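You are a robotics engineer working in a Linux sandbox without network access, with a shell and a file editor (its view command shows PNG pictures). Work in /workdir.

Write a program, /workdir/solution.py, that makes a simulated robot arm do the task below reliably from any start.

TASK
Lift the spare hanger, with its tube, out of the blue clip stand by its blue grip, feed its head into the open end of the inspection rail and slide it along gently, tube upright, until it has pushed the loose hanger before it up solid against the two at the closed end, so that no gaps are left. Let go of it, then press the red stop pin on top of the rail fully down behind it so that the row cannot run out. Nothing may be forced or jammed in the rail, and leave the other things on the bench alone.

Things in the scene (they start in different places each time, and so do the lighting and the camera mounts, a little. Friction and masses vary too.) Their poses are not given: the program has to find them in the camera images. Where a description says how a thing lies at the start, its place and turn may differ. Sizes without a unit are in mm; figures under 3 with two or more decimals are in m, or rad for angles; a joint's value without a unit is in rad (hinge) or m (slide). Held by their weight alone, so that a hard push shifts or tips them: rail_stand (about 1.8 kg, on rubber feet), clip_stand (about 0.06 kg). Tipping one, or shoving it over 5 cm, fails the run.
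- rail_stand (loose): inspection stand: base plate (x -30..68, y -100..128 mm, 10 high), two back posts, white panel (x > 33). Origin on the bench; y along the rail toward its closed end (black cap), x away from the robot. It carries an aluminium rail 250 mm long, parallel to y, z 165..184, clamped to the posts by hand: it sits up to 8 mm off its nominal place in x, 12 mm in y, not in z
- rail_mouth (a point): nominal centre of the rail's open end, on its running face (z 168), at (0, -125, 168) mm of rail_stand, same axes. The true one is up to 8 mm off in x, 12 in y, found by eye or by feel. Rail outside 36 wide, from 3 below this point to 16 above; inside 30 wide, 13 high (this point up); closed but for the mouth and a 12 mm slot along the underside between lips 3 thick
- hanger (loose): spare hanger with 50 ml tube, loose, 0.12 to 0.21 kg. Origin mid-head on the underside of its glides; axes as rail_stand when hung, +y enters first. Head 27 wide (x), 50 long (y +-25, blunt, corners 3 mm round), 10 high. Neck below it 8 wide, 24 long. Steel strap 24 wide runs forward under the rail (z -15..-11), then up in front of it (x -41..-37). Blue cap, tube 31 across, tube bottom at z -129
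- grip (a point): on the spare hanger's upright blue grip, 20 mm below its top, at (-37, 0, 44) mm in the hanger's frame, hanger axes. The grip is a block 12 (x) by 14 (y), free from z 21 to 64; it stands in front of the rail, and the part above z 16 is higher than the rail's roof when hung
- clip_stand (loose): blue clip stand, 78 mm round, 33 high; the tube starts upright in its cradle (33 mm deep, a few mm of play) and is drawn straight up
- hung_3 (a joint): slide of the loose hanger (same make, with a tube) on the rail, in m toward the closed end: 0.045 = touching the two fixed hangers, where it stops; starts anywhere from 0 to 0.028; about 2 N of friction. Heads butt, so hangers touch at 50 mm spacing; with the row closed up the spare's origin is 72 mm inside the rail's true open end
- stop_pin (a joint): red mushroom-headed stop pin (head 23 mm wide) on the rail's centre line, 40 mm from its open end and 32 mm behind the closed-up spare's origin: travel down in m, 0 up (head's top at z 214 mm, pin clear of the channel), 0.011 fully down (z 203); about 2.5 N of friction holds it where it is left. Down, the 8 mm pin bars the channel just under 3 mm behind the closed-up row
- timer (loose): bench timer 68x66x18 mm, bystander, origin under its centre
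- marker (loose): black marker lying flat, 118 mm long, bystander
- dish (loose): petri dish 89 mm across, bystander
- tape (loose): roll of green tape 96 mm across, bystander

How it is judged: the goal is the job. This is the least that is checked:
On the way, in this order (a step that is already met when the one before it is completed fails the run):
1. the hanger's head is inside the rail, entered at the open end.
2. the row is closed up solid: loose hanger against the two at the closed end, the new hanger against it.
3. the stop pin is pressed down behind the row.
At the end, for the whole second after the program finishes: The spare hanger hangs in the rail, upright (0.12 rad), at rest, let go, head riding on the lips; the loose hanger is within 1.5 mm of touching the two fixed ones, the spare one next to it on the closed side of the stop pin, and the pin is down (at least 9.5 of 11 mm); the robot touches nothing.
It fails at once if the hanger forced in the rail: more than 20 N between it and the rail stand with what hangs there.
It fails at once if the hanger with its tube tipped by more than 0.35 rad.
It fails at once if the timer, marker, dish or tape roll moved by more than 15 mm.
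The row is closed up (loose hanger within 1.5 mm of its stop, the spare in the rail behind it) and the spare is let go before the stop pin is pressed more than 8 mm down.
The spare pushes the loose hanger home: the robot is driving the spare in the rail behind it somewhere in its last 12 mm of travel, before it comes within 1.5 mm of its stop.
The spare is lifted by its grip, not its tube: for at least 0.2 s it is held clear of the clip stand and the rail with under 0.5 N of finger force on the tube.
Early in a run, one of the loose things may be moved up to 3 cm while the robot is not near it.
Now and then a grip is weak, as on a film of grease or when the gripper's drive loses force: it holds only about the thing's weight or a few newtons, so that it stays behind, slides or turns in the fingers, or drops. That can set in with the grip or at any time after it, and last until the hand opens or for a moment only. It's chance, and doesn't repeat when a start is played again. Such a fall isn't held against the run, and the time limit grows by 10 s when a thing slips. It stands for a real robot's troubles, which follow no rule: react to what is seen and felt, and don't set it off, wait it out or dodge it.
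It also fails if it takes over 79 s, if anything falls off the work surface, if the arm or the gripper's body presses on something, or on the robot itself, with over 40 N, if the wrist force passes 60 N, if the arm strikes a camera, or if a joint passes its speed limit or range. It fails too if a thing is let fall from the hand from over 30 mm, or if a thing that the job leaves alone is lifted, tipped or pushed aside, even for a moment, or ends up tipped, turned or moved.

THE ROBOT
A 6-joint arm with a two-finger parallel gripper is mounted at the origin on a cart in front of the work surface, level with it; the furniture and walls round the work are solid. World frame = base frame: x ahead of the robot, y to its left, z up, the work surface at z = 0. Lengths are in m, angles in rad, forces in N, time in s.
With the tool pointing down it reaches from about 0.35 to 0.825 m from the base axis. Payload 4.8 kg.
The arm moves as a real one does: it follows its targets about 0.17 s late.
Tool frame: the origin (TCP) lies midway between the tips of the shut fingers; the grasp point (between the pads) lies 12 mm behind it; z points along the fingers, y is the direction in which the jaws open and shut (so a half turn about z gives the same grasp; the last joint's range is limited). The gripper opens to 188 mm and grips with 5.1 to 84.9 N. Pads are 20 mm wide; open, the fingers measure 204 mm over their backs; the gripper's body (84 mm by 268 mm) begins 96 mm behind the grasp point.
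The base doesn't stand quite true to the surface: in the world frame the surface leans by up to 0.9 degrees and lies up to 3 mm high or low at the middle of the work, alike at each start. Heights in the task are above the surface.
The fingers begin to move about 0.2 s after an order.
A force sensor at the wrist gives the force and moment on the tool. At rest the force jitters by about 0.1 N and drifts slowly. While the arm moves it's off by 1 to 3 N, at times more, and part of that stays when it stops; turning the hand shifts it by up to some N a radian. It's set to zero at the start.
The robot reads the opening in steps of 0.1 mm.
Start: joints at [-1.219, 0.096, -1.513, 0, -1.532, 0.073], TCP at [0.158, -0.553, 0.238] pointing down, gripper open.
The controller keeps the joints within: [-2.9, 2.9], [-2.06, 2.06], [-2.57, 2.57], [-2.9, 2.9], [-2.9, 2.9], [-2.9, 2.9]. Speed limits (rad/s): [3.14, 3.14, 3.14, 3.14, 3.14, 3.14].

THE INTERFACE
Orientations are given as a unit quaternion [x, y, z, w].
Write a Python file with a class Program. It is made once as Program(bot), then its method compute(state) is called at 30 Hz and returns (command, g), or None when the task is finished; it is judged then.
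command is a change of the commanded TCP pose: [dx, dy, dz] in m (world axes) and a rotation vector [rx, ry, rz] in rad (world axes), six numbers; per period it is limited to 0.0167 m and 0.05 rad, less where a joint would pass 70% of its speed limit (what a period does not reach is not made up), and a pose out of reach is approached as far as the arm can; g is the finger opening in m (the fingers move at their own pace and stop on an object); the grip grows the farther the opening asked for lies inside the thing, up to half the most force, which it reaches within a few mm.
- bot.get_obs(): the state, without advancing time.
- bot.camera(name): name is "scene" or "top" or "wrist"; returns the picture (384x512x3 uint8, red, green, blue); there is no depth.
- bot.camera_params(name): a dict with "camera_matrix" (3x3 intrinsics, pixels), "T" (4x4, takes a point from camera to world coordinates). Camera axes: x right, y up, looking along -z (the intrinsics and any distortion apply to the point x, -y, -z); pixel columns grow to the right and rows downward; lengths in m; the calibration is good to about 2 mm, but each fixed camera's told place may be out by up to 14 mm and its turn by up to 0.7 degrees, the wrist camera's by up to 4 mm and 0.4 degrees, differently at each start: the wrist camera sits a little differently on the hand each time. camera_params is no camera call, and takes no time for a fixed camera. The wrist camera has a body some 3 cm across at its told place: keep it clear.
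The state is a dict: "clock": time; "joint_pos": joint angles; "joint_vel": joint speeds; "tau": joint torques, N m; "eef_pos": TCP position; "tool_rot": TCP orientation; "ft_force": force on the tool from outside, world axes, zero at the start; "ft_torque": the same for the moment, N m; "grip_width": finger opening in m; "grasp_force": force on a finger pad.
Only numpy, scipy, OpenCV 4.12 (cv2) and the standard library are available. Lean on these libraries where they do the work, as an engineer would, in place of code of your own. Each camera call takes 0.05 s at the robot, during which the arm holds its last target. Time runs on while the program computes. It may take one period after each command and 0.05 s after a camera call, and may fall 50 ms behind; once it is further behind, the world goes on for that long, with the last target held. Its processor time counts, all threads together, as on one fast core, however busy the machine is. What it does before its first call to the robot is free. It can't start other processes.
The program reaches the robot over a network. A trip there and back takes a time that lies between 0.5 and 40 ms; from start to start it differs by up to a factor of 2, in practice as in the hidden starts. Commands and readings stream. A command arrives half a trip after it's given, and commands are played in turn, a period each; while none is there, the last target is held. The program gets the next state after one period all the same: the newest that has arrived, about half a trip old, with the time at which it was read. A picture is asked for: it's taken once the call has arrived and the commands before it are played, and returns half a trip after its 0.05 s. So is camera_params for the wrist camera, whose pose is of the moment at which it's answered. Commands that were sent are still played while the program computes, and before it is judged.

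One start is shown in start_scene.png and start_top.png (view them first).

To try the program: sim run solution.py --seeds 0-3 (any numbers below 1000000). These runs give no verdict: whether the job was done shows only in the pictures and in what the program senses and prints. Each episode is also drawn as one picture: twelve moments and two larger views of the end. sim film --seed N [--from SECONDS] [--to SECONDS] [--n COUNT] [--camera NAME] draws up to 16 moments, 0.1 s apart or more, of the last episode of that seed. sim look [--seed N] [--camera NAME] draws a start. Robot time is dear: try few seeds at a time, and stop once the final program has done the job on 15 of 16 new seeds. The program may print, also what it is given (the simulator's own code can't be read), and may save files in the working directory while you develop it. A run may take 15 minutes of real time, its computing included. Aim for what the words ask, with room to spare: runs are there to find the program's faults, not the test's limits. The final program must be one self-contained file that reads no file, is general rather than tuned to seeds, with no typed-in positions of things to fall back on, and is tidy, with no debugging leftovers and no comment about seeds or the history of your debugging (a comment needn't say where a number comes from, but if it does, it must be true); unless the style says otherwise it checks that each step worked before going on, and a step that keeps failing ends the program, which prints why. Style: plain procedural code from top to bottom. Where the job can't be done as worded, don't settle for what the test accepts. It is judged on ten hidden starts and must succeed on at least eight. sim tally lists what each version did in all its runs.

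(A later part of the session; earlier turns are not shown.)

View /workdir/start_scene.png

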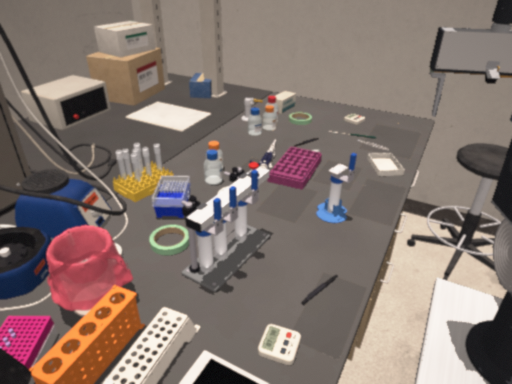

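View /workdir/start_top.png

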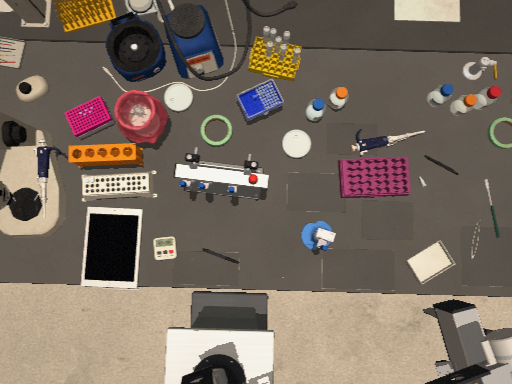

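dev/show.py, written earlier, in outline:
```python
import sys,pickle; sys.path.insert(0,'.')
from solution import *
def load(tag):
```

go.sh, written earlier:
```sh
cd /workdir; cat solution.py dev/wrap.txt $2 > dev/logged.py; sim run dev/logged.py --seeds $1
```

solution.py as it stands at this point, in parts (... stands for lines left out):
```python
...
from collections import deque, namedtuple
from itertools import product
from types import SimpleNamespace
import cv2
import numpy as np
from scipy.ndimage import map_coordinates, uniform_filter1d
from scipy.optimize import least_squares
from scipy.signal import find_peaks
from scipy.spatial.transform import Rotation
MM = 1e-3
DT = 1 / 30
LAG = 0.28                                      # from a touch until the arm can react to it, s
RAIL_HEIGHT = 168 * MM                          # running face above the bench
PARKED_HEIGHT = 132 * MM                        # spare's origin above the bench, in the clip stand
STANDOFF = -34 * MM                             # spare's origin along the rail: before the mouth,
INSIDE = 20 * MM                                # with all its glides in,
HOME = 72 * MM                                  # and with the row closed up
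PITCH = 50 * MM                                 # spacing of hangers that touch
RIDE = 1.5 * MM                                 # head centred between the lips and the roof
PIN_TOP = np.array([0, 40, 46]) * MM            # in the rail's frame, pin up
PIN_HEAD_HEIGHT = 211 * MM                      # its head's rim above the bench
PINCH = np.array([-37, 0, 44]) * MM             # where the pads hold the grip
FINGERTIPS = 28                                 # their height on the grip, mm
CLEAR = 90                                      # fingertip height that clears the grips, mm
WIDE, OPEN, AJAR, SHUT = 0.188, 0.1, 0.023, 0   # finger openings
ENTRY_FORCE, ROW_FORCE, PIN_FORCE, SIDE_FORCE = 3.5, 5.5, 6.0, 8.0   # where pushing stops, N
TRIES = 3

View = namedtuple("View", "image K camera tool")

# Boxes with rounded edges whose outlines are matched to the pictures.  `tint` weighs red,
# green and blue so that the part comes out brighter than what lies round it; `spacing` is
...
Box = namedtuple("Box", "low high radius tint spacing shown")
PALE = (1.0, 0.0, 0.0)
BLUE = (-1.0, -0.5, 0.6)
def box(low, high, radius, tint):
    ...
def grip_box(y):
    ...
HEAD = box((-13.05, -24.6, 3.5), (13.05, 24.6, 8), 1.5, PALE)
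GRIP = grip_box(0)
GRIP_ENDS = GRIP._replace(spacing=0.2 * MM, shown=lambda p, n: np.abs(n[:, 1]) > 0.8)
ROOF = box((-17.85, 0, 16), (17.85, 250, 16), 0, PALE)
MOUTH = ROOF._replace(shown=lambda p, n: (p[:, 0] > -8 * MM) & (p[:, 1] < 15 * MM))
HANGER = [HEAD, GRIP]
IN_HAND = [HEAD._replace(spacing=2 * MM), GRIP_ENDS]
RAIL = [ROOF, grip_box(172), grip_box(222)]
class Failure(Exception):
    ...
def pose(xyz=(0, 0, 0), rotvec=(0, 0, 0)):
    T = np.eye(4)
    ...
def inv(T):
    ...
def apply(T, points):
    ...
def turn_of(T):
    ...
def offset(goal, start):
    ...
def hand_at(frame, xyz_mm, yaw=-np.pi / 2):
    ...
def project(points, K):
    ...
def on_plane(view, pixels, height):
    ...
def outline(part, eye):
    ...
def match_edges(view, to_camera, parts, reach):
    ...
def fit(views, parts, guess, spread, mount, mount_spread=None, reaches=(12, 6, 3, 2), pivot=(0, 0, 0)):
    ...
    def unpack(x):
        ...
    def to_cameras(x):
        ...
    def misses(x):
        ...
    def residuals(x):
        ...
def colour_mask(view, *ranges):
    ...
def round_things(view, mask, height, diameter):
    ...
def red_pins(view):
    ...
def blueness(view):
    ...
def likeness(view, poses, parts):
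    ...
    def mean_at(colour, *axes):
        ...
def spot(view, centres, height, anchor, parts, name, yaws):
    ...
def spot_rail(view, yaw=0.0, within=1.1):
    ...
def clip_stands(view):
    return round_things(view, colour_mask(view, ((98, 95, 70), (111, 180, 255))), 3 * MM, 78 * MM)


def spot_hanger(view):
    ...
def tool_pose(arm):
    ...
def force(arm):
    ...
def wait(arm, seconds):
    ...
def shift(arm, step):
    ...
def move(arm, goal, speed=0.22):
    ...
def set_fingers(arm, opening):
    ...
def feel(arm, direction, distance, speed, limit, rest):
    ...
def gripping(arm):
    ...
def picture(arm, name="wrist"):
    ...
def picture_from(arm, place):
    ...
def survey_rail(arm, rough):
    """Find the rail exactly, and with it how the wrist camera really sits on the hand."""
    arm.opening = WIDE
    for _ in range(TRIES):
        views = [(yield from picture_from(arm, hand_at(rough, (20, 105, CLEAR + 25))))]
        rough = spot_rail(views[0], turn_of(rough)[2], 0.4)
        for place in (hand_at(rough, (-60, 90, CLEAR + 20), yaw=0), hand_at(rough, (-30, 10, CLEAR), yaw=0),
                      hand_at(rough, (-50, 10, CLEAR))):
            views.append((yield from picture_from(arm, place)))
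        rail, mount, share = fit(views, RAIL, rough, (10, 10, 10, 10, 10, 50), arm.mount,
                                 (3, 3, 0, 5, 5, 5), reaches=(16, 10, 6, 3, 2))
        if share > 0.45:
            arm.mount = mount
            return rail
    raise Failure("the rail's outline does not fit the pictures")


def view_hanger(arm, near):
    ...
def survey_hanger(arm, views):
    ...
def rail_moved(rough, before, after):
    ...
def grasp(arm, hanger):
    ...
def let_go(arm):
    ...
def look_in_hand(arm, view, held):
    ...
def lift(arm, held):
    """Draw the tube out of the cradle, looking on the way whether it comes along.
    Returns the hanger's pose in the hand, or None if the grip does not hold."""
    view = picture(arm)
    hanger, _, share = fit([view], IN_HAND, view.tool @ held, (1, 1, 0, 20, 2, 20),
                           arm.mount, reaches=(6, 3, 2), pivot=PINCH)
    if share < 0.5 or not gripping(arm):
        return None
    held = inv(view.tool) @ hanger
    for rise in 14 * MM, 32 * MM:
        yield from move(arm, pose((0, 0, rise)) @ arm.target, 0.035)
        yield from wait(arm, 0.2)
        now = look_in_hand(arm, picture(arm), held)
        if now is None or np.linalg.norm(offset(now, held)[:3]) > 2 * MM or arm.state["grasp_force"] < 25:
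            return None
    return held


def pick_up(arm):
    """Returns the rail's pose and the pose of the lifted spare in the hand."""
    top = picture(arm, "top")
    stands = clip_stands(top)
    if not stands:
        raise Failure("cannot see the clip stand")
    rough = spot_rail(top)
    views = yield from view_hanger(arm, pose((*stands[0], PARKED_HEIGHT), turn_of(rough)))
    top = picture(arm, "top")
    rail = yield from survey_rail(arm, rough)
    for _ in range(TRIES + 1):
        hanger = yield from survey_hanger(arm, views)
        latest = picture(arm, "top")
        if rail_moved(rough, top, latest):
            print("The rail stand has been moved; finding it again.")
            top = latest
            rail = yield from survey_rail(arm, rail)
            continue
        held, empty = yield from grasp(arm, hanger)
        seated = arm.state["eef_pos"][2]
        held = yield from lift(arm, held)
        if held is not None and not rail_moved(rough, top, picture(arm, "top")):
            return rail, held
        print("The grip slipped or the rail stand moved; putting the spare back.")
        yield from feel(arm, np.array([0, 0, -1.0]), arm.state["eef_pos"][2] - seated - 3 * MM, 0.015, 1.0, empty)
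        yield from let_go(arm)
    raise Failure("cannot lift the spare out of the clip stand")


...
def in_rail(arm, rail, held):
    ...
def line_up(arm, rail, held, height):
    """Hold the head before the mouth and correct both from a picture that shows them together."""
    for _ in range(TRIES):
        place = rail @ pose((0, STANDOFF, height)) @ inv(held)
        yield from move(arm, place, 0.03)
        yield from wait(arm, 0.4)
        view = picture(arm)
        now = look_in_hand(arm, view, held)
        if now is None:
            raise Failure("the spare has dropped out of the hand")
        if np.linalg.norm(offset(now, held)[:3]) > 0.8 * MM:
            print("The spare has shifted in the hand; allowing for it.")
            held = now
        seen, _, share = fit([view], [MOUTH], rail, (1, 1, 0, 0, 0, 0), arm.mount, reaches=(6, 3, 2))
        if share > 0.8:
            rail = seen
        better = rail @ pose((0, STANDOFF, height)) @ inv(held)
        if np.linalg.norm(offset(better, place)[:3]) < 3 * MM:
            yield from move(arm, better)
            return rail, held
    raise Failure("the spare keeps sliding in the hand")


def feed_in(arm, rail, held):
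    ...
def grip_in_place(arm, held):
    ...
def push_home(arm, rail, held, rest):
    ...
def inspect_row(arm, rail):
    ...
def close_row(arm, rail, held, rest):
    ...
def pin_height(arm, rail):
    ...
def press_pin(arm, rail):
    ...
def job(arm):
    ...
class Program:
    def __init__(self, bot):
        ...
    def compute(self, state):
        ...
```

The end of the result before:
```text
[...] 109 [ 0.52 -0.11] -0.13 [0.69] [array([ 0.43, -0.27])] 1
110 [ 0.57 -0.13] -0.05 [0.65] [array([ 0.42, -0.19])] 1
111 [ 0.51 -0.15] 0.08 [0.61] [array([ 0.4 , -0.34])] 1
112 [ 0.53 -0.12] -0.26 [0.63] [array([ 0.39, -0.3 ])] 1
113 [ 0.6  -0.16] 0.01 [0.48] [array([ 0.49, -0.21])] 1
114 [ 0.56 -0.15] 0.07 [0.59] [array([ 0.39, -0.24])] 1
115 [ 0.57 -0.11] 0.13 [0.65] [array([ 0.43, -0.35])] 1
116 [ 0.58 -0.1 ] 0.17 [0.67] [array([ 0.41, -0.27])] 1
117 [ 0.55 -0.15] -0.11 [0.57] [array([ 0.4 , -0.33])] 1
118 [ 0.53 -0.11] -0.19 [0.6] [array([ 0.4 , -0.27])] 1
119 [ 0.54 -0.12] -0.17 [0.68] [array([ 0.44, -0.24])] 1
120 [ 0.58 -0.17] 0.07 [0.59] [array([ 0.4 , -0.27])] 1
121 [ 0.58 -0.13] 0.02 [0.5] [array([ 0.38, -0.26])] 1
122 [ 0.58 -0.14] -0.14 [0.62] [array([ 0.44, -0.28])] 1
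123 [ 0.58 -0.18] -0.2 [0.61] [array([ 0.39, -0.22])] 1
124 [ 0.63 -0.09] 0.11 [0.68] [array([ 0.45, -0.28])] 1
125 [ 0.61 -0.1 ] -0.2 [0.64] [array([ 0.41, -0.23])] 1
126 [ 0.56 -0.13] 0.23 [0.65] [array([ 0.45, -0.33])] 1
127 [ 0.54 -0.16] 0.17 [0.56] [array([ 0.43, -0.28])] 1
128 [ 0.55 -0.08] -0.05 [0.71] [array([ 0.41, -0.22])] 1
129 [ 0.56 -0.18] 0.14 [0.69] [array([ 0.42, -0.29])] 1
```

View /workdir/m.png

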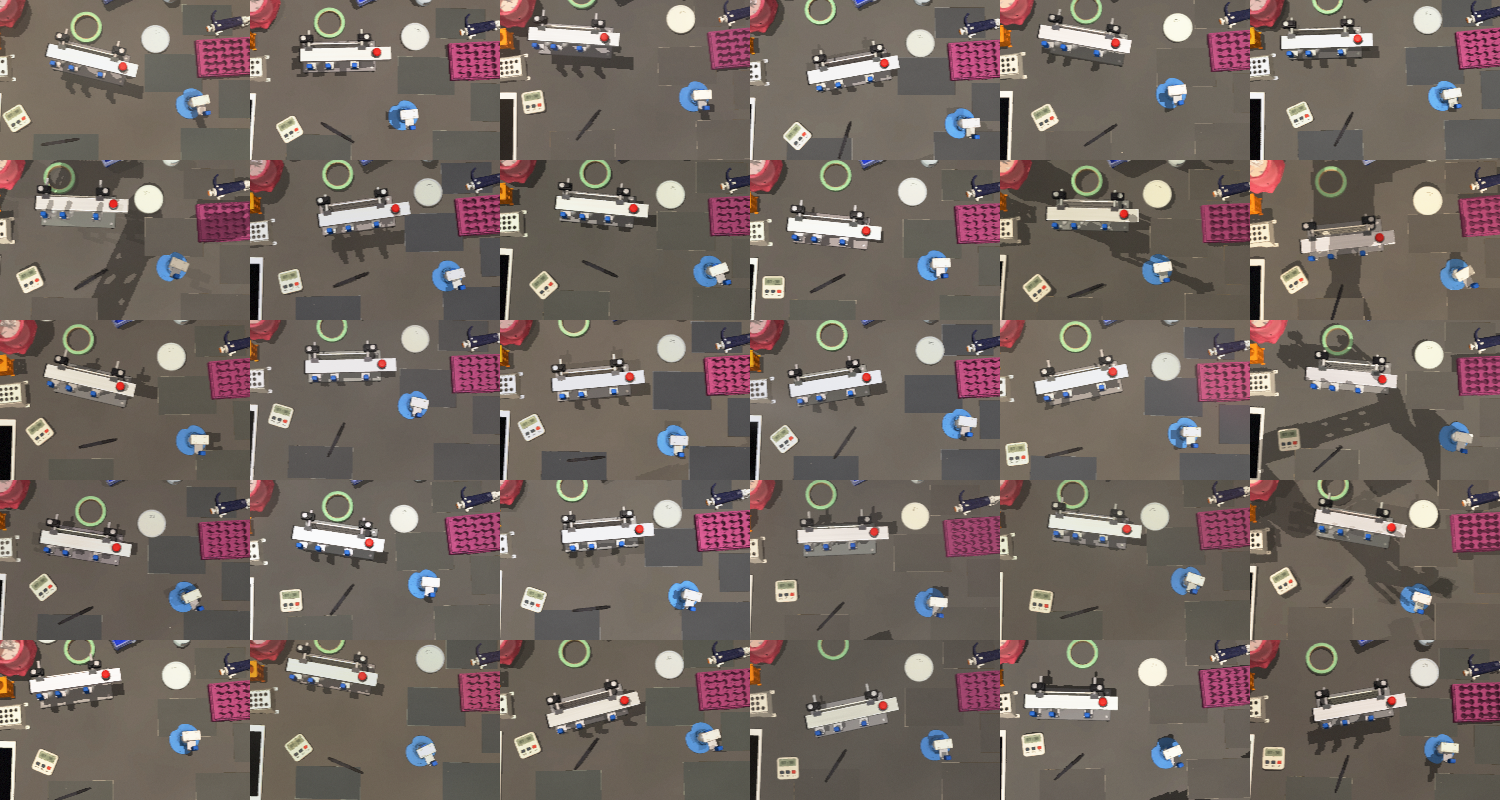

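```bash
cd /workdir; sed -i 's/((98, 95, 70), (111, 180, 255))/((98, 75, 60), (112, 180, 255))/; s/(20, 105, CLEAR + 25)/(20, 90, CLEAR + 25)/' solution.py; python3 dev/t5.py | cut -c1-150 | awk 'NR<=11 || !/array\(\[[^(]*\)\] 1/'
cat > dev/injA.txt <<'E'
_P2=Program
class Program(_P2):
    n=0
    def compute(self,state):
        r=super().compute(state); nm=_D['log'][-1][3]
        if self.n==0 and 'lift/move' in nm: self.n=1
        if self.n==2 and 'push_home' in nm: self.n=3; self.t=state['clock']
        if self.n in (1,3) and 'let_go' in nm: self.n+=1
        if r and (self.n==1 or self.n==3 and state['clock']>self.t+1): r=(r[0],0.0128)
        return r
E
cat > dev/injB.txt <<'E'
_pick,_line=pick_up,line_up; _n=[0]
def pick_up(arm):
    rail,held=yield from _pick(arm)
    return rail,held@pose((0,0,0.011))
def line_up(arm,rail,held,height):
    _n[0]+=1
    return (yield from _line(arm,rail,held,height+(0.005 if _n[0]==1 else 0)))
E
bash dev/go.sh 13 dev/injA.txt; bash dev/go.sh 16 dev/injB.txt
```

```text
dev/run_12562.pkl top -0.17 0.74 [1, 0, 0] wrist -0.15 0.56 [ 1. -1. 10.] hanger -0.30 0.70 [ -0.  -4. -58.] S [131. 149. 159.] [ 72 121 169] [0.86 0.
dev/run_24981.pkl top -0.08 0.75 [1] wrist -0.06 0.54 [  33.  -39. 1344.] hanger 0.22 0.56  S [122. 136. 142.] 
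dev/run_34739.pkl top -0.20 0.72 [1, 0, 0] wrist -0.20 0.79 [-2.  0.  8.] hanger -0.54 0.70 [ 2.  6. 97.] S [136. 149. 153.] 
dev/run_41159.pkl top -0.10 0.67 [1, 0, 0] wrist -0.08 0.72 [5. 2. 9.] hanger 0.30 0.64 [  3.   1. -40.] S [136. 147. 152.] [ 72 120 169] [0.89 0.97 0
dev/run_43637.pkl top -0.13 0.68 [1] cannot see the rail hanger -0.34 0.60  S [136. 145. 149.] 
dev/run_51413.pkl top -0.07 0.71 [1, 0, 0] wrist -0.05 0.79 [ 1. -0. 18.] hanger -0.02 0.71 [-1.  3. 35.] S [145. 157. 160.] 
dev/run_546.pkl top -0.25 0.71 [1, 0, 0, 0] wrist -0.23 0.78 [-1.  1. 15.] hanger 0.14 0.69 [ 1.  2. 15.] S [140. 152. 156.] 
dev/run_71665.pkl top -0.23 0.72 [1, 0, 0] wrist -0.23 0.45 [-0.  3. 11.] hanger -0.30 0.76 [-1.  3. 25.] S [136. 147. 151.] [ 72 121 170] [0.9  0.97 
dev/run_85280.pkl top -0.23 0.67 [1] wrist -0.23 0.36 [  18.  -65. 2041.] hanger 0.10 0.67  S [129. 144. 147.] 
dev/run_91917.pkl top 0.19 0.74 [1, 0, 0] wrist 0.19 0.75 [ 0.  2. 15.] hanger 0.06 0.61 [ -0.  -2. -63.] S [113. 134. 140.] [ 72 121 170] [0.86 0.93 
dev/run_98360.pkl top 0.22 0.69 [1, 0, 0] wrist 0.24 0.76 [-1.  4. 17.] hanger -0.10 0.69 [  1.  -1. -94.] S [111. 129. 133.] 
seed 13: ran (63.61 s, 0.65 s of it while the program computed)
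  peaks (forces smoothed over 0.04 s; joint_speed as a share of its limit): {'wrist_N': 10.79, 'joint_speed': 0.45}
  printed:
    15.2 survey_rail [5, 6, 7, 8] d [1.41 0.42 0.28] [ -0.99   3.54 -12.77] q 0.85 [ 610.2  -108.05  168.28] [  -0.59    3.63 -117.77]
    17.4 survey_hanger [1, 2, 3, 9] d [ 0.35 -3.04  1.16] [ -5.22   7.01 -74.59] q 0.91 [ 490.26 -313.33  133.16] [  -2.59    8.34 -376.17]
    The grip slipped or the rail stand moved; putting the spare back.
    25.1 survey_hanger [1, 2, 3, 13] d [ 0.36 -3.07  1.12] [ -4.98   6.81 -75.57] q 0.91 [ 490.26 -313.35  133.12] [  -2.42    8.08 -377.16]
    33.0 line_up [19] d [0.02 0.6  0.  ] [-0.  0.  0.] q 1.00
    Gaps in the row: 11.9 and 22.3 mm.
    Gaps in the row: -0.5 and 0.3 mm.
    The pin has gone down 11.4 mm.
    Done.
    saved 43637 62.1083
    WEAK (21.1583, 0.0509626348502934) (39.3083, 1.4526758529245853) (39.6417, 0.0)
       pick_up/feel  21.5-22.6 [ 0.3  0.1 -0.2] [0.8 0.7 0.7] grip 0
       feed_in/feel  33.3-38.0 [-0.2 -0.2 -2.2] [ 0.9  0.7 -1.3] grip 42
       push_home     38.0-50.5 [-0.8 -4.8 -2.2] [1.2 0.4 2.9] grip 0
       let_go        22.7-52.0 [-1.1 -5.9 -1.9] [1.9 2.4 0.5] grip 0
       press_pin     53.3-62.1 [-2.2 -1.6 -1.3] [ 1.2  1.9 10.6] grip 0
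seed 13 drawn, picture: /workdir/pics/film_21_13.png
1 run
seed 16: ran (60.98 s, 0.74 s of it while the program computed)
  peaks (forces smoothed over 0.04 s; joint_speed as a share of its limit): {'wrist_N': 9.71, 'joint_speed': 0.45}
  printed:
    14.8 survey_rail [5, 6, 7, 8] d [-1.39 -2.47  0.56] [  0.55   3.73 -16.85] q 0.83 [ 584.56 -212.35  168.56] [  0.8    3.68 -76.85]
    17.1 survey_hanger [1, 2, 3, 9] d [-0.8   1.51  1.86] [-0.76  7.72 17.16] q 0.96 [ 417.3  -383.69  133.86] [ -2.18   7.45 195.57]
    The grip slipped or the rail stand moved; putting the spare back.
    24.9 survey_hanger [1, 2, 3, 13] d [-0.89  1.55  2.14] [ 1.79  8.03 15.53] q 0.77 [ 417.21 -383.67  134.14] [  0.27   8.22 193.93]
    The spare has shifted in the hand; allowing for it.
    33.1 line_up [19] d [-0.25 -0.44  0.  ] [-0.  0.  0.] q 0.91
    34.1 line_up [20] d [0.22 0.48 0.  ] [-0.  0.  0.] q 0.95
    The head caught at the mouth; backing out.
    37.6 line_up [21] d [-0.13  0.71 -0.  ] [-0.  0.  0.] q 0.95
    Gaps in the row: -0.2 and 0.2 mm.
    The pin has gone down 11.4 mm.
    Done.
    saved 24981 59.475
    WEAK (20.7167, 32.35829830169678) (20.8833, 17.3260098695755) (21.05, 17.316890358924866)
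       pick_up/feel  21.3-22.5 [-0.8 -0.6 -1.8] [-0.1  0.3 -1. ] grip 42
       feed_in/feel  34.5-42.7 [-2.1 -8.  -2. ] [ 0.3  0.5 -1. ] grip 42
       push_home     42.7-47.9 [-1.1 -5.3 -2.1] [ 0.   0.2 -0.9] grip 42
       let_go        22.5-49.4 [-2.3 -6.5 -1.7] [0.8 2.3 9.5] grip 0
       press_pin     50.6-59.4 [-1.5 -3.  -1. ] [1.  1.3 9.7] grip 0
seed 16 drawn, picture: /workdir/pics/film_22_16.png
1 run
```

```bash
cd /workdir; python3 - <<'E'
s=open('solution.py').read()
def rep(a,b):
    global s
    assert a in s,a
    s=s.replace(a,b)
rep('''    Returns the hanger's pose in the hand, or None if the grip does not hold."""''','''    Returns the hanger's pose in the hand as last seen, and whether the grip holds."""''')
rep('''    if share < 0.5 or not gripping(arm):
        return None
''','''    if share < 0.5 or not gripping(arm):
        return held, False
''')
rep('''        if now is None or np.linalg.norm(offset(now, held)[:3]) > 2 * MM or arm.state["grasp_force"] < 25:
            return None
    return held
''','''        if now is None:
            return held, False
        if np.linalg.norm(offset(now, held)[:3]) > 2 * MM or arm.state["grasp_force"] < 25:
            return now, False
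    return held, True


def put_back(arm, parked, held, empty):
    """Lower the spare to where it stood, and let go of it."""
    height = (inv(parked) @ tool_pose(arm) @ held)[2, 3]
    speed = 0.013
    yield from feel(arm, np.array([0, 0, -1.0]), height - speed * LAG, speed, ENTRY_FORCE, empty)
    yield from wait(arm, 0.2)
    yield from let_go(arm)
''')
rep('''        seated = arm.state["eef_pos"][2]
        held = yield from lift(arm, held)
        if held is not None and not''','''        held, firm = yield from lift(arm, held)
        if firm and not''')
rep('''        print("The grip slipped or the rail stand moved; putting the spare back.")
        yield from feel(arm, np.array([0, 0, -1.0]), arm.state["eef_pos"][2] - seated - 3 * MM, 0.015, 1.0, empty)
        yield from let_go(arm)
''','''        print("The rail stand has been moved;" if firm else "The grip does not hold;", "putting the spare back.")
        yield from put_back(arm, hanger, held, empty)
''')
rep("3.5, 5.5, 6.0, 8.0","3.0, 5.5, 6.0, 8.0")
open('solution.py','w').write(s)
E
python3 - <<'E'
import sys,glob; sys.path.insert(0,'dev')
from show import *
for t in 12562,71665,41159,91917,43637,24981:
    D=load(t); rail=D['rail']; o=[]
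    for v in D['V'][-2:]:
        im=np.float32(v.image); m=np.uint8(im[...,0]>1.6*im[...,1]+10); c=red_pins(v)[0]
        n,l,st,ce=cv2.connectedComponentsWithStats(m); P=on_plane(v,ce[1:],PIN_HEAD_HEIGHT); c2=P[np.argmin(np.linalg.norm(P[:,:2]-c,axis=1))][:2]
        h=[]
        for k in c,c2:
            pin=apply(inv(rail),(*k,PIN_HEAD_HEIGHT)); ray=pin-apply(inv(rail),v.camera[:3,3]); h.append(pin[2]+ray[2]*(PIN_TOP[1]-pin[1])/ray[1])
        X,_,q=fit([v],[ROOF],rail,(1,1,0,0,0,0),D['M'],reaches=(4,2)); h.append((inv(rail)@X)[1,3]); o.append(h)
    L=[l[0] for l in D['log'] if 'press_pin/feel' in l[3]]; z=np.array([(inv(rail)@tp(s))[2,3] for s in L])*1e3; F=np.array([s['ft_force'][2] for s in L]); F-=F[:5].mean()
    print(t,(np.array(o[0])-o[1])*1e3,np.array(o)[:,2]*1e3,'felt',z[np.argmax(F>1.2)].round(1),z[-1].round(1))
E
cat solution.py
```

```text
12562 [11.56 11.56 -0.07] [0.01 0.08] felt 42.2 31.0
71665 [11.31 11.42  0.11] [0.26 0.15] felt 46.1 34.8
41159 [10.13 10.41 -0.31] [-0.01  0.3 ] felt 47.0 35.8
91917 [10.98 11.06 -0.1 ] [0.12 0.23] felt 44.1 32.9
43637 [11.37 11.25 -0.02] [0.1  0.12] felt 43.2 31.9
24981 [11.3  11.45 -0.11] [0.45 0.56] felt 42.9 31.7
"""Hang the spare hanger in the inspection rail, close up the row and press the stop pin.

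Poses are 4x4 matrices, lengths in metres.  The rail's frame has its origin at the true
mouth, on the running face, with y along the rail; the hanger's frame is the task's.
"""
from collections import deque, namedtuple
from itertools import product
from types import SimpleNamespace

import cv2
import numpy as np
from scipy.ndimage import map_coordinates, uniform_filter1d
from scipy.optimize import least_squares
from scipy.signal import find_peaks
from scipy.spatial.transform import Rotation

MM = 1e-3
DT = 1 / 30
LAG = 0.28                                      # from a touch until the arm can react to it, s

RAIL_HEIGHT = 168 * MM                          # running face above the bench
PARKED_HEIGHT = 132 * MM                        # spare's origin above the bench, in the clip stand
STANDOFF = -34 * MM                             # spare's origin along the rail: before the mouth,
INSIDE = 20 * MM                                # with all its glides in,
HOME = 72 * MM                                  # and with the row closed up
PITCH = 50 * MM                                 # spacing of hangers that touch
RIDE = 1.5 * MM                                 # head centred between the lips and the roof
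PIN_TOP = np.array([0, 40, 46]) * MM            # in the rail's frame, pin up
PIN_HEAD_HEIGHT = 211 * MM                      # its head's rim above the bench
PINCH = np.array([-37, 0, 44]) * MM             # where the pads hold the grip
FINGERTIPS = 28                                 # their height on the grip, mm
CLEAR = 90                                      # fingertip height that clears the grips, mm
WIDE, OPEN, AJAR, SHUT = 0.188, 0.1, 0.023, 0   # finger openings
ENTRY_FORCE, ROW_FORCE, PIN_FORCE, SIDE_FORCE = 3.0, 5.5, 6.0, 8.0   # where pushing stops, N
TRIES = 3

View = namedtuple("View", "image K camera tool")

# Boxes with rounded edges whose outlines are matched to the pictures.  `tint` weighs red,
# green and blue so that the part comes out brighter than what lies round it; `spacing` is
# that of the outline's points; `shown` picks, by point and normal, those the fingers don't hide.
Box = namedtuple("Box", "low high radius tint spacing shown")
PALE = (1.0, 0.0, 0.0)
BLUE = (-1.0, -0.5, 0.6)


def box(low, high, radius, tint):
    return Box(np.array(low) * MM, np.array(high) * MM, radius * MM, np.float32(tint),
               1.5 * MM, lambda p, n: True)


def grip_box(y):
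    return box((-43, y - 6.85, 18.2), (-31.1, y + 6.85, 63.8), 3, BLUE)


HEAD = box((-13.05, -24.6, 3.5), (13.05, 24.6, 8), 1.5, PALE)
GRIP = grip_box(0)
GRIP_ENDS = GRIP._replace(spacing=0.2 * MM, shown=lambda p, n: np.abs(n[:, 1]) > 0.8)
ROOF = box((-17.85, 0, 16), (17.85, 250, 16), 0, PALE)
MOUTH = ROOF._replace(shown=lambda p, n: (p[:, 0] > -8 * MM) & (p[:, 1] < 15 * MM))
HANGER = [HEAD, GRIP]
IN_HAND = [HEAD._replace(spacing=2 * MM), GRIP_ENDS]
RAIL = [ROOF, grip_box(172), grip_box(222)]


class Failure(Exception):
    """A step that cannot be completed."""


# ---------------------------------------------------------------- geometry

def pose(xyz=(0, 0, 0), rotvec=(0, 0, 0)):
    T = np.eye(4)
    T[:3, :3] = Rotation.from_rotvec(rotvec).as_matrix()
    T[:3, 3] = xyz
    return T


def inv(T):
    return np.linalg.inv(T)


def apply(T, points):
    return np.asarray(points) @ T[:3, :3].T + T[:3, 3]


def turn_of(T):
    return Rotation.from_matrix(T[:3, :3]).as_rotvec()


def offset(goal, start):
    """Shift and rotation vector, in world axes, that take one pose to another."""
    return np.r_[goal[:3, 3] - start[:3, 3], turn_of(goal @ inv(start))]


def hand_at(frame, xyz_mm, yaw=-np.pi / 2):
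    """Tool pointing down in a frame.  At the default yaw the jaws shut along the frame's x,
    so that the pads' faces bear the moment of the hanger's weight, and the camera is at -y."""
    return frame @ pose(np.multiply(xyz_mm, MM), (0, 0, yaw)) @ pose(rotvec=(np.pi, 0, 0))


def project(points, K):
    """Pixels of points given in camera axes."""
    return points[..., :2] * (1, -1) / -points[..., 2:] * np.diag(K)[:2] + K[:2, 2]


def on_plane(view, pixels, height):
    """World points at a given height that the pixels look at."""
    flat = (np.asarray(pixels, float) - view.K[:2, 2]) / np.diag(view.K)[:2] * (1, -1)
    rays = np.insert(flat, 2, -1.0, axis=-1) @ view.camera[:3, :3].T
    return view.camera[:3, 3] + rays * (height - view.camera[2, 3]) / rays[..., 2:]


# ---------------------------------------------------------------- outline fitting

def outline(part, eye):
    """Points along the straight stretches of a box's outline as seen from `eye`, and their
    outward normals, in the frame of the box's owner."""
    corners = np.array(list(product(*zip(part.low + part.radius, part.high - part.radius))))
    rays = corners - eye
    ring = corners[cv2.convexHull(np.float32(rays[:, :2] / -rays[:, 2:]), returnPoints=False)[:, 0]]
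    points, normals = [], []
    for a, b in zip(ring, np.roll(ring, -1, axis=0)):
        normal = np.cross(b - a, eye - a)
        normal /= np.linalg.norm(normal)
        count = int(np.clip(np.linalg.norm(b - a) / part.spacing, 2, 80))
        along = (np.arange(count)[:, None] + 0.5) / count
        points.append(a + along * (b - a) + part.radius * normal)
        normals.append(np.tile(normal, (count, 1)))
    return np.vstack(points), np.vstack(normals)


def match_edges(view, to_camera, parts, reach):
    """Look up to `reach` pixels to either side of the expected outline for its edge.
    Returns model points, image normals and the pixels found, and the number looked for."""
    steps = np.arange(-reach - 1, reach + 1.01, 0.5)
    size = np.array(view.image.shape[1::-1])
    matches, sought = [], 0
    for part in parts:
        points, normals = outline(part, inv(to_camera)[:3, 3])
        pixels = project(apply(to_camera, points), view.K)
        across = project(apply(to_camera, points + MM * normals), view.K) - pixels
        across /= np.linalg.norm(across, axis=1, keepdims=True)
        seen = np.all((pixels > reach + 2) & (pixels < size - reach - 3), axis=1) & part.shown(points, normals)
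        lines = pixels[:, None] + steps[:, None] * across[:, None]
        shade = map_coordinates(view.image @ part.tint, [lines[..., 1], lines[..., 0]], order=1)
        drop = shade[:, :-3] - shade[:, 3:]
        offsets = (steps[:-3] + steps[3:]) / 2
        peaks = (drop[:, 1:-1] > drop[:, :-2]) & (drop[:, 1:-1] >= drop[:, 2:]) & (drop[:, 1:-1] > 12)
        merit = peaks * np.sqrt(np.abs(drop[:, 1:-1])) * np.exp(-0.5 * (offsets[1:-1] / reach) ** 2)
        rows = np.flatnonzero(seen & peaks.any(axis=1))
        best = merit[rows].argmax(axis=1) + 1
        before, top, after = (drop[rows, best + k] for k in (-1, 0, 1))
        found = offsets[best] + 0.25 * (before - after) / (before - 2 * top + after)
        matches.append((points[rows], across[rows], pixels[rows] + found[:, None] * across[rows]))
        sought += seen.sum()
    return [np.vstack(column) for column in zip(*matches)], sought


def fit(views, parts, guess, spread, mount, mount_spread=None, reaches=(12, 6, 3, 2), pivot=(0, 0, 0)):
    """Fit a thing's pose to wrist pictures.  `spread` is how far, in mm and mrad, each of its
    six coordinates is likely to lie from `guess`, turns being about `pivot`.  `mount` is the
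    camera's pose on the tool; it is fitted too if `mount_spread` is given.  Returns the pose,
    the mount and the share of the outline that lies on an edge in the worst of the pictures."""
    spreads = np.array([*spread, *(mount_spread or ())]) / 1000
    world_to_tool = np.array([inv(view.tool) for view in views])

    def unpack(x):
        d = x * spreads
        thing = guess @ pose(d[:3] + pivot, d[3:6]) @ pose(np.negative(pivot))
        return thing, pose(d[6:9], d[9:]) @ mount if mount_spread else mount

    def to_cameras(x):
        thing, camera = unpack(x)
        return inv(camera) @ world_to_tool @ thing

    def misses(x):
        return [np.sum((project(apply(T, points), view.K) - pixels) * across, axis=1)
                for view, T, (points, across, pixels) in zip(views, to_cameras(x), edges)]

    def residuals(x):
        miss = np.concatenate(misses(x))
        return np.r_[np.sign(miss) * softness * np.sqrt(np.log1p((miss / softness) ** 2)), x]

    x = np.zeros(len(spreads))
    for reach in reaches:
        edges, sought = zip(*(match_edges(v, T, parts, reach) for v, T in zip(views, to_cameras(x))))
        softness = reach / 4
        x = least_squares(residuals, x, ftol=1e-3, max_nfev=12).x
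    return *unpack(x), min(np.sum(np.abs(miss) < 1.25) / max(n, 1) for miss, n in zip(misses(x), sought))


# ---------------------------------------------------------------- rough finding by colour

def colour_mask(view, *ranges):
    hsv = cv2.cvtColor(view.image, cv2.COLOR_RGB2HSV)
    return np.max([cv2.inRange(hsv, low, high) for low, high in ranges], axis=0) // 255


def round_things(view, mask, height, diameter):
    """Centres of the blobs within the arm's reach that could be a disc of this size."""
    centres = []
    for contour in cv2.findContours(mask, cv2.RETR_EXTERNAL, cv2.CHAIN_APPROX_NONE)[0]:
        rim = np.float32(on_plane(view, contour[:, 0], height)[:, :2] / diameter)
        centre, radius = cv2.minEnclosingCircle(rim)
        centre = np.multiply(centre, diameter)
        filled = cv2.contourArea(cv2.convexHull(rim)) > 0.55 * np.pi * radius ** 2
        if 0.35 < radius < 0.68 and filled and 0.3 < np.linalg.norm(centre) < 0.83:
            centres.append(centre)
    return centres


def red_pins(view):
    red = colour_mask(view, ((0, 135, 70), (7, 255, 255)), ((174, 135, 70), (180, 255, 255)))
    return round_things(view, red, PIN_HEAD_HEIGHT, 23 * MM)


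def blueness(view):
    """Per pixel, from 0 to 1, how like the deep blue of the grips it is."""
    red, green, blue = cv2.split(cv2.blur(np.float32(view.image), (3, 3)))
    return np.clip(3 * (blue - np.maximum(red, green)) / (blue + 15), 0, 1)


def likeness(view, poses, parts):
    """For each pose, how far the parts' colours stand out from what is beside them, up to 1."""
    pale, blue = view.image.min(axis=2) / 255, blueness(view)
    to_camera = inv(view.camera) @ np.array(poses)

    def mean_at(colour, *axes):
        points = np.array(list(product(*axes, [1])))
        seen = project((points @ to_camera.transpose(0, 2, 1))[..., :3], view.K)
        return map_coordinates(colour, [seen[..., 1], seen[..., 0]], order=1).mean(axis=1)

    scores = []
    for part in parts:
        colour = pale if part.tint[0] > 0 else blue
        xs, ys, zs = (part.low + np.outer(np.linspace(0.1, 0.9, 5), part.high - part.low)).T
        beside = part.low[0] - 8 * MM, part.high[0] + 8 * MM
        scores.append(mean_at(colour, xs[::2], ys, zs[2::2]) - mean_at(colour, beside, ys, zs[3:4]))
    return np.mean(scores, axis=0)


def spot(view, centres, height, anchor, parts, name, yaws):
    """The upright pose, with the point `anchor` over one of the centres, that fits best."""
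    turns = np.array([pose(rotvec=(0, 0, yaw)) for yaw in yaws])
    poses = [T for centre in centres for T in pose((*centre, height)) @ turns @ inv(pose(anchor))]
    scores = likeness(view, poses, parts) if poses else [0]
    if max(scores) < 0.15:
        raise Failure(f"cannot see the {name}")
    return poses[np.argmax(scores)]


def spot_rail(view, yaw=0.0, within=1.1):
    """The rail's x points away from the robot, which bounds its turn."""
    yaws = yaw + np.arange(-within, within, 0.015)
    return spot(view, red_pins(view), RAIL_HEIGHT, (0, PIN_TOP[1], 0), RAIL, "rail", yaws)


def clip_stands(view):
    return round_things(view, colour_mask(view, ((98, 75, 60), (112, 180, 255))), 3 * MM, 78 * MM)


def spot_hanger(view):
    play = np.array(list(product(range(-9, 10, 3), repeat=2))) * MM
    centres = [centre for stand in clip_stands(view) for centre in stand + play]
    yaws = np.arange(-np.pi, np.pi, 0.04)
    return spot(view, centres, PARKED_HEIGHT, (0, 0, 0), HANGER, "spare hanger", yaws)


# ---------------------------------------------------------------- moving and sensing
# These and the job's steps are generators: they yield one command per control period.

def tool_pose(arm):
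    return pose(arm.state["eef_pos"], Rotation.from_quat(arm.state["tool_rot"]).as_rotvec())


def force(arm):
    return np.mean(arm.forces, axis=0)


def wait(arm, seconds):
    for _ in range(round(seconds / DT)):
        yield np.zeros(6), arm.opening


def shift(arm, step):
    arm.target = pose(step) @ arm.target
    yield np.r_[step, 0, 0, 0], arm.opening


def move(arm, goal, speed=0.22):
    """A smooth straight move; `speed` is its mean speed."""
    way = offset(goal, arm.target)
    length, angle = np.linalg.norm(way[:3]), np.linalg.norm(way[3:])
    seconds = max(length / speed, angle / 0.75, 3 * np.sqrt(length), 0.2)
    u = np.linspace(0, 1, int(np.ceil(seconds / DT)) + 1)
    for share in np.diff(u ** 3 * (10 - 15 * u + 6 * u ** 2)):
        yield share * way, arm.opening
    arm.target = goal


def set_fingers(arm, opening):
    """Order an opening and wait until the fingers have stopped."""
    arm.opening = opening
    yield from wait(arm, 0.3)
    for _ in range(30):
        before = arm.state["grip_width"]
        yield from wait(arm, 0.1)
        if abs(arm.state["grip_width"] - before) < 0.15 * MM:
            break


def feel(arm, direction, distance, speed, limit, rest):
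    """Go slowly along a line, giving way to side forces, for a distance or until the force
    against the motion passes `limit`.  Forces count from the reading `rest`.
    Returns whether something stopped the hand."""
    start = arm.state["eef_pos"]
    for _ in range(round((distance / speed + 4) / DT)):
        if (arm.state["eef_pos"] - start) @ direction >= distance:
            return False
        load = force(arm) - rest
        side = load - direction * (load @ direction)
        if -load @ direction > limit or np.linalg.norm(side) > SIDE_FORCE:
            break
        excess = side - np.clip(side, -1, 1)
        pace = np.clip(1.25 - np.linalg.norm(excess) / 2.5, 0, 1)
        yield from shift(arm, (pace * speed * direction + MM * excess) * DT)
    yield from shift(arm, -direction * speed * LAG)
    return True


def gripping(arm):
    return 9 * MM < arm.state["grip_width"] < 17 * MM


def picture(arm, name="wrist"):
    image = arm.bot.camera(name)
    params = arm.bot.camera_params(name)
    if name != "wrist":
        return View(image, params["camera_matrix"], params["T"], None)
    tool = params["T"] @ inv(arm.told_mount)
    return View(image, params["camera_matrix"], tool @ arm.mount, tool)


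def picture_from(arm, place):
    """Go to a place and look.  The controller's target is not told, so each such rest also
    refines a running mean of how far it lies from the one that is reckoned here."""
    yield from move(arm, place)
    yield from wait(arm, 0.5)
    arm.rests += 1
    error = offset(tool_pose(arm), arm.target) / arm.rests
    arm.target = pose(arm.target[:3, 3] + error[:3], error[3:]) @ pose(rotvec=turn_of(arm.target))
    return picture(arm)


# ---------------------------------------------------------------- finding the rail and the spare

def survey_rail(arm, rough):
    """Find the rail exactly, and with it how the wrist camera really sits on the hand."""
    arm.opening = WIDE
    for _ in range(TRIES):
        views = [(yield from picture_from(arm, hand_at(rough, (20, 90, CLEAR + 25))))]
        rough = spot_rail(views[0], turn_of(rough)[2], 0.4)
        for place in (hand_at(rough, (-60, 90, CLEAR + 20), yaw=0), hand_at(rough, (-30, 10, CLEAR), yaw=0),
                      hand_at(rough, (-50, 10, CLEAR))):
            views.append((yield from picture_from(arm, place)))
        rail, mount, share = fit(views, RAIL, rough, (10, 10, 10, 10, 10, 50), arm.mount,
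                                 (3, 3, 0, 5, 5, 5), reaches=(16, 10, 6, 3, 2))
        if share > 0.45:
            arm.mount = mount
            return rail
    raise Failure("the rail's outline does not fit the pictures")


def view_hanger(arm, near):
    """Pictures of the spare from three sides."""
    arm.opening = WIDE
    views = [(yield from picture_from(arm, hand_at(near, (0, -35, CLEAR + 40))))]
    rough = spot_hanger(views[0])
    for place in (-70, 60, CLEAR + 20), (30, 90, CLEAR + 35):
        views.append((yield from picture_from(arm, hand_at(rough, place))))
    return views


def survey_hanger(arm, views):
    """Find the spare exactly from earlier pictures and one more from above its grip; if they
    disagree it has moved, and the earlier ones are replaced."""
    for _ in range(TRIES):
        rough = spot_hanger(views[0]._replace(camera=views[0].tool @ arm.mount))
        last = yield from picture_from(arm, hand_at(rough, (-37, 0, CLEAR + 15)))
        hanger, _, share = fit([*views, last], HANGER, rough, (10, 10, 10, 50, 50, 200), arm.mount,
                               reaches=(12, 8, 5, 3, 2))
        if share > 0.6:
            return hanger
        views[:] = yield from view_hanger(arm, rough)
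    raise Failure("the spare hanger's outline does not fit the pictures")


def rail_moved(rough, before, after):
    """Whether two pictures from above show the grips at the closed end in different places."""
    grips = project(apply(inv(before.camera) @ rough, PINCH + (0, HOME + 2.5 * PITCH, 0)), before.K)
    patch = cv2.getRectSubPix(blueness(before), (60, 60), tuple(grips))
    around = cv2.getRectSubPix(blueness(after), (90, 90), tuple(grips))
    corner = cv2.minMaxLoc(cv2.matchTemplate(around, patch, cv2.TM_CCORR))[3]
    return np.linalg.norm(np.subtract(corner, 15)) > 1.2


# ---------------------------------------------------------------- picking the spare up

def grasp(arm, hanger):
    """Come down over the grip and shut on it.  Returns the hanger's pose in the hand and
    the force reading of the empty hand."""
    arm.opening = AJAR
    yield from move(arm, hand_at(hanger, (-37, 0, CLEAR - 12)))
    yield from set_fingers(arm, AJAR)
    yield from move(arm, hand_at(hanger, (-37, 0, FINGERTIPS)), 0.05)
    yield from wait(arm, 0.3)
    empty = force(arm)
    yield from set_fingers(arm, SHUT)
    return inv(tool_pose(arm)) @ hanger, empty


def let_go(arm):
    yield from set_fingers(arm, AJAR)
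    yield from move(arm, arm.target @ pose((0, 0, (FINGERTIPS - CLEAR) * MM)), 0.07)


def look_in_hand(arm, view, held):
    """The hanger's pose in the hand, given what it last was: between the pads it can have
    slid down and swung.  None if it is not there."""
    if not gripping(arm):
        return None
    fits = [fit([view], IN_HAND, view.tool @ held @ pose((0, 0, -slide * MM)),
                (0.5, 0.1, 10, 50, 2, 10), arm.mount, reaches=(8, 4, 2), pivot=PINCH)
            for slide in (0, 8, 16, 24)]
    hanger, _, share = max(fits, key=lambda found: found[2])
    return inv(view.tool) @ hanger if share > 0.5 else None


def lift(arm, held):
    """Draw the tube out of the cradle, looking on the way whether it comes along.
    Returns the hanger's pose in the hand as last seen, and whether the grip holds."""
    view = picture(arm)
    hanger, _, share = fit([view], IN_HAND, view.tool @ held, (1, 1, 0, 20, 2, 20),
                           arm.mount, reaches=(6, 3, 2), pivot=PINCH)
    if share < 0.5 or not gripping(arm):
        return held, False
    held = inv(view.tool) @ hanger
    for rise in 14 * MM, 32 * MM:
        yield from move(arm, pose((0, 0, rise)) @ arm.target, 0.035)
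        yield from wait(arm, 0.2)
        now = look_in_hand(arm, picture(arm), held)
        if now is None:
            return held, False
        if np.linalg.norm(offset(now, held)[:3]) > 2 * MM or arm.state["grasp_force"] < 25:
            return now, False
    return held, True


def put_back(arm, parked, held, empty):
    """Lower the spare to where it stood, and let go of it."""
    height = (inv(parked) @ tool_pose(arm) @ held)[2, 3]
    speed = 0.013
    yield from feel(arm, np.array([0, 0, -1.0]), height - speed * LAG, speed, ENTRY_FORCE, empty)
    yield from wait(arm, 0.2)
    yield from let_go(arm)


def pick_up(arm):
    """Returns the rail's pose and the pose of the lifted spare in the hand."""
    top = picture(arm, "top")
    stands = clip_stands(top)
    if not stands:
        raise Failure("cannot see the clip stand")
    rough = spot_rail(top)
    views = yield from view_hanger(arm, pose((*stands[0], PARKED_HEIGHT), turn_of(rough)))
    top = picture(arm, "top")
    rail = yield from survey_rail(arm, rough)
    for _ in range(TRIES + 1):
        hanger = yield from survey_hanger(arm, views)
        latest = picture(arm, "top")
        if rail_moved(rough, top, latest):
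            print("The rail stand has been moved; finding it again.")
            top = latest
            rail = yield from survey_rail(arm, rail)
            continue
        held, empty = yield from grasp(arm, hanger)
        held, firm = yield from lift(arm, held)
        if firm and not rail_moved(rough, top, picture(arm, "top")):
            return rail, held
        print("The rail stand has been moved;" if firm else "The grip does not hold;", "putting the spare back.")
        yield from put_back(arm, hanger, held, empty)
    raise Failure("cannot lift the spare out of the clip stand")


# ---------------------------------------------------------------- hanging it in the rail

def in_rail(arm, rail, held):
    """The held hanger's origin in the rail's frame."""
    return (inv(rail) @ tool_pose(arm) @ held)[:3, 3]


def line_up(arm, rail, held, height):
    """Hold the head before the mouth and correct both from a picture that shows them together."""
    for _ in range(TRIES):
        place = rail @ pose((0, STANDOFF, height)) @ inv(held)
        yield from move(arm, place, 0.03)
        yield from wait(arm, 0.4)
        view = picture(arm)
        now = look_in_hand(arm, view, held)
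        if now is None:
            raise Failure("the spare has dropped out of the hand")
        if np.linalg.norm(offset(now, held)[:3]) > 0.8 * MM:
            print("The spare has shifted in the hand; allowing for it.")
            held = now
        seen, _, share = fit([view], [MOUTH], rail, (1, 1, 0, 0, 0, 0), arm.mount, reaches=(6, 3, 2))
        if share > 0.8:
            rail = seen
        better = rail @ pose((0, STANDOFF, height)) @ inv(held)
        if np.linalg.norm(offset(better, place)[:3]) < 3 * MM:
            yield from move(arm, better)
            return rail, held
    raise Failure("the spare keeps sliding in the hand")


def feed_in(arm, rail, held):
    """Carry the spare round to the mouth and feed its head in; if it catches, back out and
    try a little higher or lower."""
    x, y, z = in_rail(arm, rail, held)
    behind = STANDOFF - 14 * MM
    if y > behind:
        yield from move(arm, rail @ pose((x, behind, z)) @ inv(held), 0.1)
    yield from move(arm, rail @ pose((0, behind, RIDE + 5 * MM)) @ inv(held), 0.11)
    for height in RIDE, 2 * RIDE, 0:
        rail, held = yield from line_up(arm, rail, held, height)
        along, rest = rail[:3, 1], force(arm)
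        if not (yield from feel(arm, along, INSIDE - in_rail(arm, rail, held)[1], 0.012, ENTRY_FORCE, rest)):
            return rail, held, rest
        print("The head caught at the mouth; backing out.")
        if (yield from feel(arm, -along, in_rail(arm, rail, held)[1] - STANDOFF, 0.02, ROW_FORCE, rest)):
            break
    raise Failure("the head does not go into the rail")


def grip_in_place(arm, held):
    view = picture(arm)
    hanger, _, share = fit([view], [GRIP_ENDS], view.tool @ held, (0, 5, 0, 50, 0, 0), arm.mount, pivot=PINCH)
    slip = np.linalg.norm(apply(hanger, PINCH) - apply(view.tool @ held, PINCH))
    return gripping(arm) and share > 0.4 and slip < 3 * MM


def push_home(arm, rail, held, rest):
    """Slide the spare along until the row is solid, or until it lags behind in the fingers."""
    along, near = rail[:3, 1], HOME - 8 * MM
    while (left := near - in_rail(arm, rail, held)[1]) > MM:
        stopped = yield from feel(arm, along, min(left, 7 * MM), 0.016, ROW_FORCE, rest)
        if stopped or not grip_in_place(arm, held):
            return
    _, depth, height = in_rail(arm, rail, held)
    yield from shift(arm, -rail[:3, 2] * np.clip(height, 0, RIDE) / 2)
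    friction = max((rest - force(arm)) @ along, 2.0)
    yield from feel(arm, along, HOME + 3 * MM - depth, 0.005, friction + 2.2, rest)


def inspect_row(arm, rail):
    """Look down on the grips.  Returns the spare's pose and the gaps before the spare and
    before the loose hanger."""
    arm.opening = OPEN
    view = yield from picture_from(arm, hand_at(rail, (-37, 130, CLEAR)))
    places = np.array([rail @ pose((0, y, 0)) for y in np.arange(0, HOME + 2.3 * PITCH, MM)])
    scores = uniform_filter1d(likeness(view, places, [GRIP]), 9)
    peaks = find_peaks(scores, height=0.4, distance=40)[0]
    if len(peaks) != 3:
        raise Failure("the spare is not to be seen in the rail")
    hangers = [fit([view], [GRIP], place, (2, 5, 0, 0, 0, 0), arm.mount)[0] for place in places[peaks]]
    return hangers[0], np.diff([(inv(rail) @ hanger)[1, 3] for hanger in hangers]) - PITCH


def close_row(arm, rail, held, rest):
    for attempt in range(TRIES):
        yield from push_home(arm, rail, held, rest)
        yield from let_go(arm)
        spare, gaps = yield from inspect_row(arm, rail)
        print(f"Gaps in the row: {gaps[0] / MM:.1f} and {gaps[1] / MM:.1f} mm.")
        if gaps.max() < MM:
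            return
        if attempt < TRIES - 1:
            held, rest = yield from grasp(arm, spare)
    raise Failure("the row does not close up")


# ---------------------------------------------------------------- the stop pin

def pin_height(arm, rail):
    """The height in the rail's frame at which a slanting view shows the pin's head."""
    arm.opening = OPEN
    view = yield from picture_from(arm, hand_at(rail, (0, 20, CLEAR)))
    pins = [apply(inv(rail), (*pin, PIN_HEAD_HEIGHT)) for pin in red_pins(view)]
    if not pins:
        raise Failure("cannot see the stop pin")
    pin = min(pins, key=lambda point: np.linalg.norm(point - PIN_TOP))
    ray = pin - apply(inv(rail), view.camera[:3, 3])
    return pin[2] + ray[2] * (PIN_TOP[1] - pin[1]) / ray[1]


def press_pin(arm, rail):
    pin = rail @ pose(PIN_TOP)
    raised = yield from pin_height(arm, rail)
    for attempt in range(TRIES):
        arm.opening = SHUT
        yield from move(arm, hand_at(pin, (0, 0, 32)))
        yield from set_fingers(arm, SHUT)
        yield from move(arm, hand_at(pin, (0, 0, 9)), 0.04)
        yield from wait(arm, 0.3)
        yield from feel(arm, -rail[:3, 2], 26 * MM, 0.008, PIN_FORCE + 2 * attempt, force(arm))
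        yield from wait(arm, 0.2)
        yield from move(arm, hand_at(pin, (0, 0, 35)))
        travel = raised - (yield from pin_height(arm, rail))
        print(f"The pin has gone down {travel / MM:.1f} mm.")
        if travel > 9.8 * MM:
            return
    raise Failure("the stop pin does not go fully down")


# ---------------------------------------------------------------- the job

def job(arm):
    try:
        rail, held = yield from pick_up(arm)
        rail, held, rest = yield from feed_in(arm, rail, held)
        yield from close_row(arm, rail, held, rest)
        yield from press_pin(arm, rail)
        print("Done.")
    except Failure as failure:
        print(f"Stopped: {failure}.")


class Program:
    def __init__(self, bot):
        self.arm = arm = SimpleNamespace(bot=bot, state=bot.get_obs(), forces=deque(maxlen=4),
                                         opening=WIDE, rests=0)
        arm.target = tool_pose(arm)
        arm.mount = arm.told_mount = inv(arm.target) @ bot.camera_params("wrist")["T"]
        self.steps = job(arm)

    def compute(self, state):
        self.arm.state = state
        self.arm.forces.append(state["ft_force"])
        return next(self.steps, None)
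```

```bash
cd /workdir; python3 - <<'E'
s=open('solution.py').read()
def rep(a,b):
    global s
    assert a in s,a
    s=s.replace(a,b)
rep('''    yield from wait(arm, 0.2)
    yield from let_go(arm)
''','''    yield from wait(arm, 0.2)
    held = look_in_hand(arm, picture(arm), held)
    if held is not None and (inv(parked) @ tool_pose(arm) @ held)[2, 3] > 20 * MM:
        raise Failure("the tube does not go back into the cradle")
    yield from let_go(arm)
''')
rep("HEAD = box(","# The sizes are those that show in the pictures, a little under the nominal ones.\nHEAD = box(")
rep('''def inv(T):
    return np.linalg.inv(T)


''','')
rep("import numpy as np\n","import numpy as np\nfrom numpy.linalg import inv\n")
rep("travel > 9.8 * MM","travel > 9.6 * MM")
open('solution.py','w').write(s)
E
python3 solution.py && sim run solution.py --seeds 200-207
```

```text
seed 200: ran (9.48 s, 0.06 s of it while the program computed)
  peaks (forces smoothed over 0.04 s; joint_speed as a share of its limit): {'wrist_N': 3.24, 'joint_speed': 0.37}
  printed:
    Stopped: cannot see the rail.
seed 201: ran (48.15 s, 0.38 s of it while the program computed)
  peaks (forces smoothed over 0.04 s; joint_speed as a share of its limit): {'wrist_N': 9.4, 'joint_speed': 0.46}
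  printed:
    Gaps in the row: 0.1 and 0.4 mm.
    The pin has gone down 10.9 mm.
    Done.
seed 202: ran (48.83 s, 0.48 s of it while the program computed)
  peaks (forces smoothed over 0.04 s; joint_speed as a share of its limit): {'wrist_N': 9.45, 'joint_speed': 0.44}
  printed:
    Gaps in the row: -0.4 and 0.3 mm.
    The pin has gone down 11.5 mm.
    Done.
seed 203: ran (48.83 s, 0.41 s of it while the program computed)
  peaks (forces smoothed over 0.04 s; joint_speed as a share of its limit): {'wrist_N': 10.65, 'joint_speed': 0.44}
  printed:
    Gaps in the row: -0.2 and 0.2 mm.
    The pin has gone down 11.2 mm.
    Done.
seed 204: ran (48.03 s, 0.47 s of it while the program computed)
  peaks (forces smoothed over 0.04 s; joint_speed as a share of its limit): {'wrist_N': 10.3, 'joint_speed': 0.44}
  printed:
    Gaps in the row: -0.3 and 0.2 mm.
    The pin has gone down 11.3 mm.
    Done.
seed 205: ran (49.33 s, 0.5 s of it while the program computed)
  peaks (forces smoothed over 0.04 s; joint_speed as a share of its limit): {'wrist_N': 10.99, 'joint_speed': 0.44}
  printed:
    The spare has shifted in the hand; allowing for it.
    Gaps in the row: 0.0 and 0.3 mm.
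    The pin has gone down 11.4 mm.
    Done.
seed 206: ran (48.61 s, 0.43 s of it while the program computed)
  peaks (forces smoothed over 0.04 s; joint_speed as a share of its limit): {'wrist_N': 9.71, 'joint_speed': 0.44}
  printed:
    Gaps in the row: -0.5 and 0.2 mm.
    The pin has gone down 11.1 mm.
    Done.
seed 207: ran (49.26 s, 0.45 s of it while the program computed)
  peaks (forces smoothed over 0.04 s; joint_speed as a share of its limit): {'wrist_N': 9.48, 'joint_speed': 0.45}
  printed:
    Gaps in the row: -0.4 and 0.3 mm.
    The pin has gone down 12.0 mm.
    Done.
seed 200 drawn, picture: /workdir/pics/film_30_200.png
seed 201 drawn, picture: /workdir/pics/film_30_201.png
seed 202 drawn, picture: /workdir/pics/film_30_202.png
seed 203 drawn, picture: /workdir/pics/film_30_203.png
seed 204 drawn, picture: /workdir/pics/film_30_204.png
seed 205 drawn, picture: /workdir/pics/film_30_205.png
seed 206 drawn, picture: /workdir/pics/film_30_206.png
seed 207 drawn, picture: /workdir/pics/film_30_207.png
8 run
```

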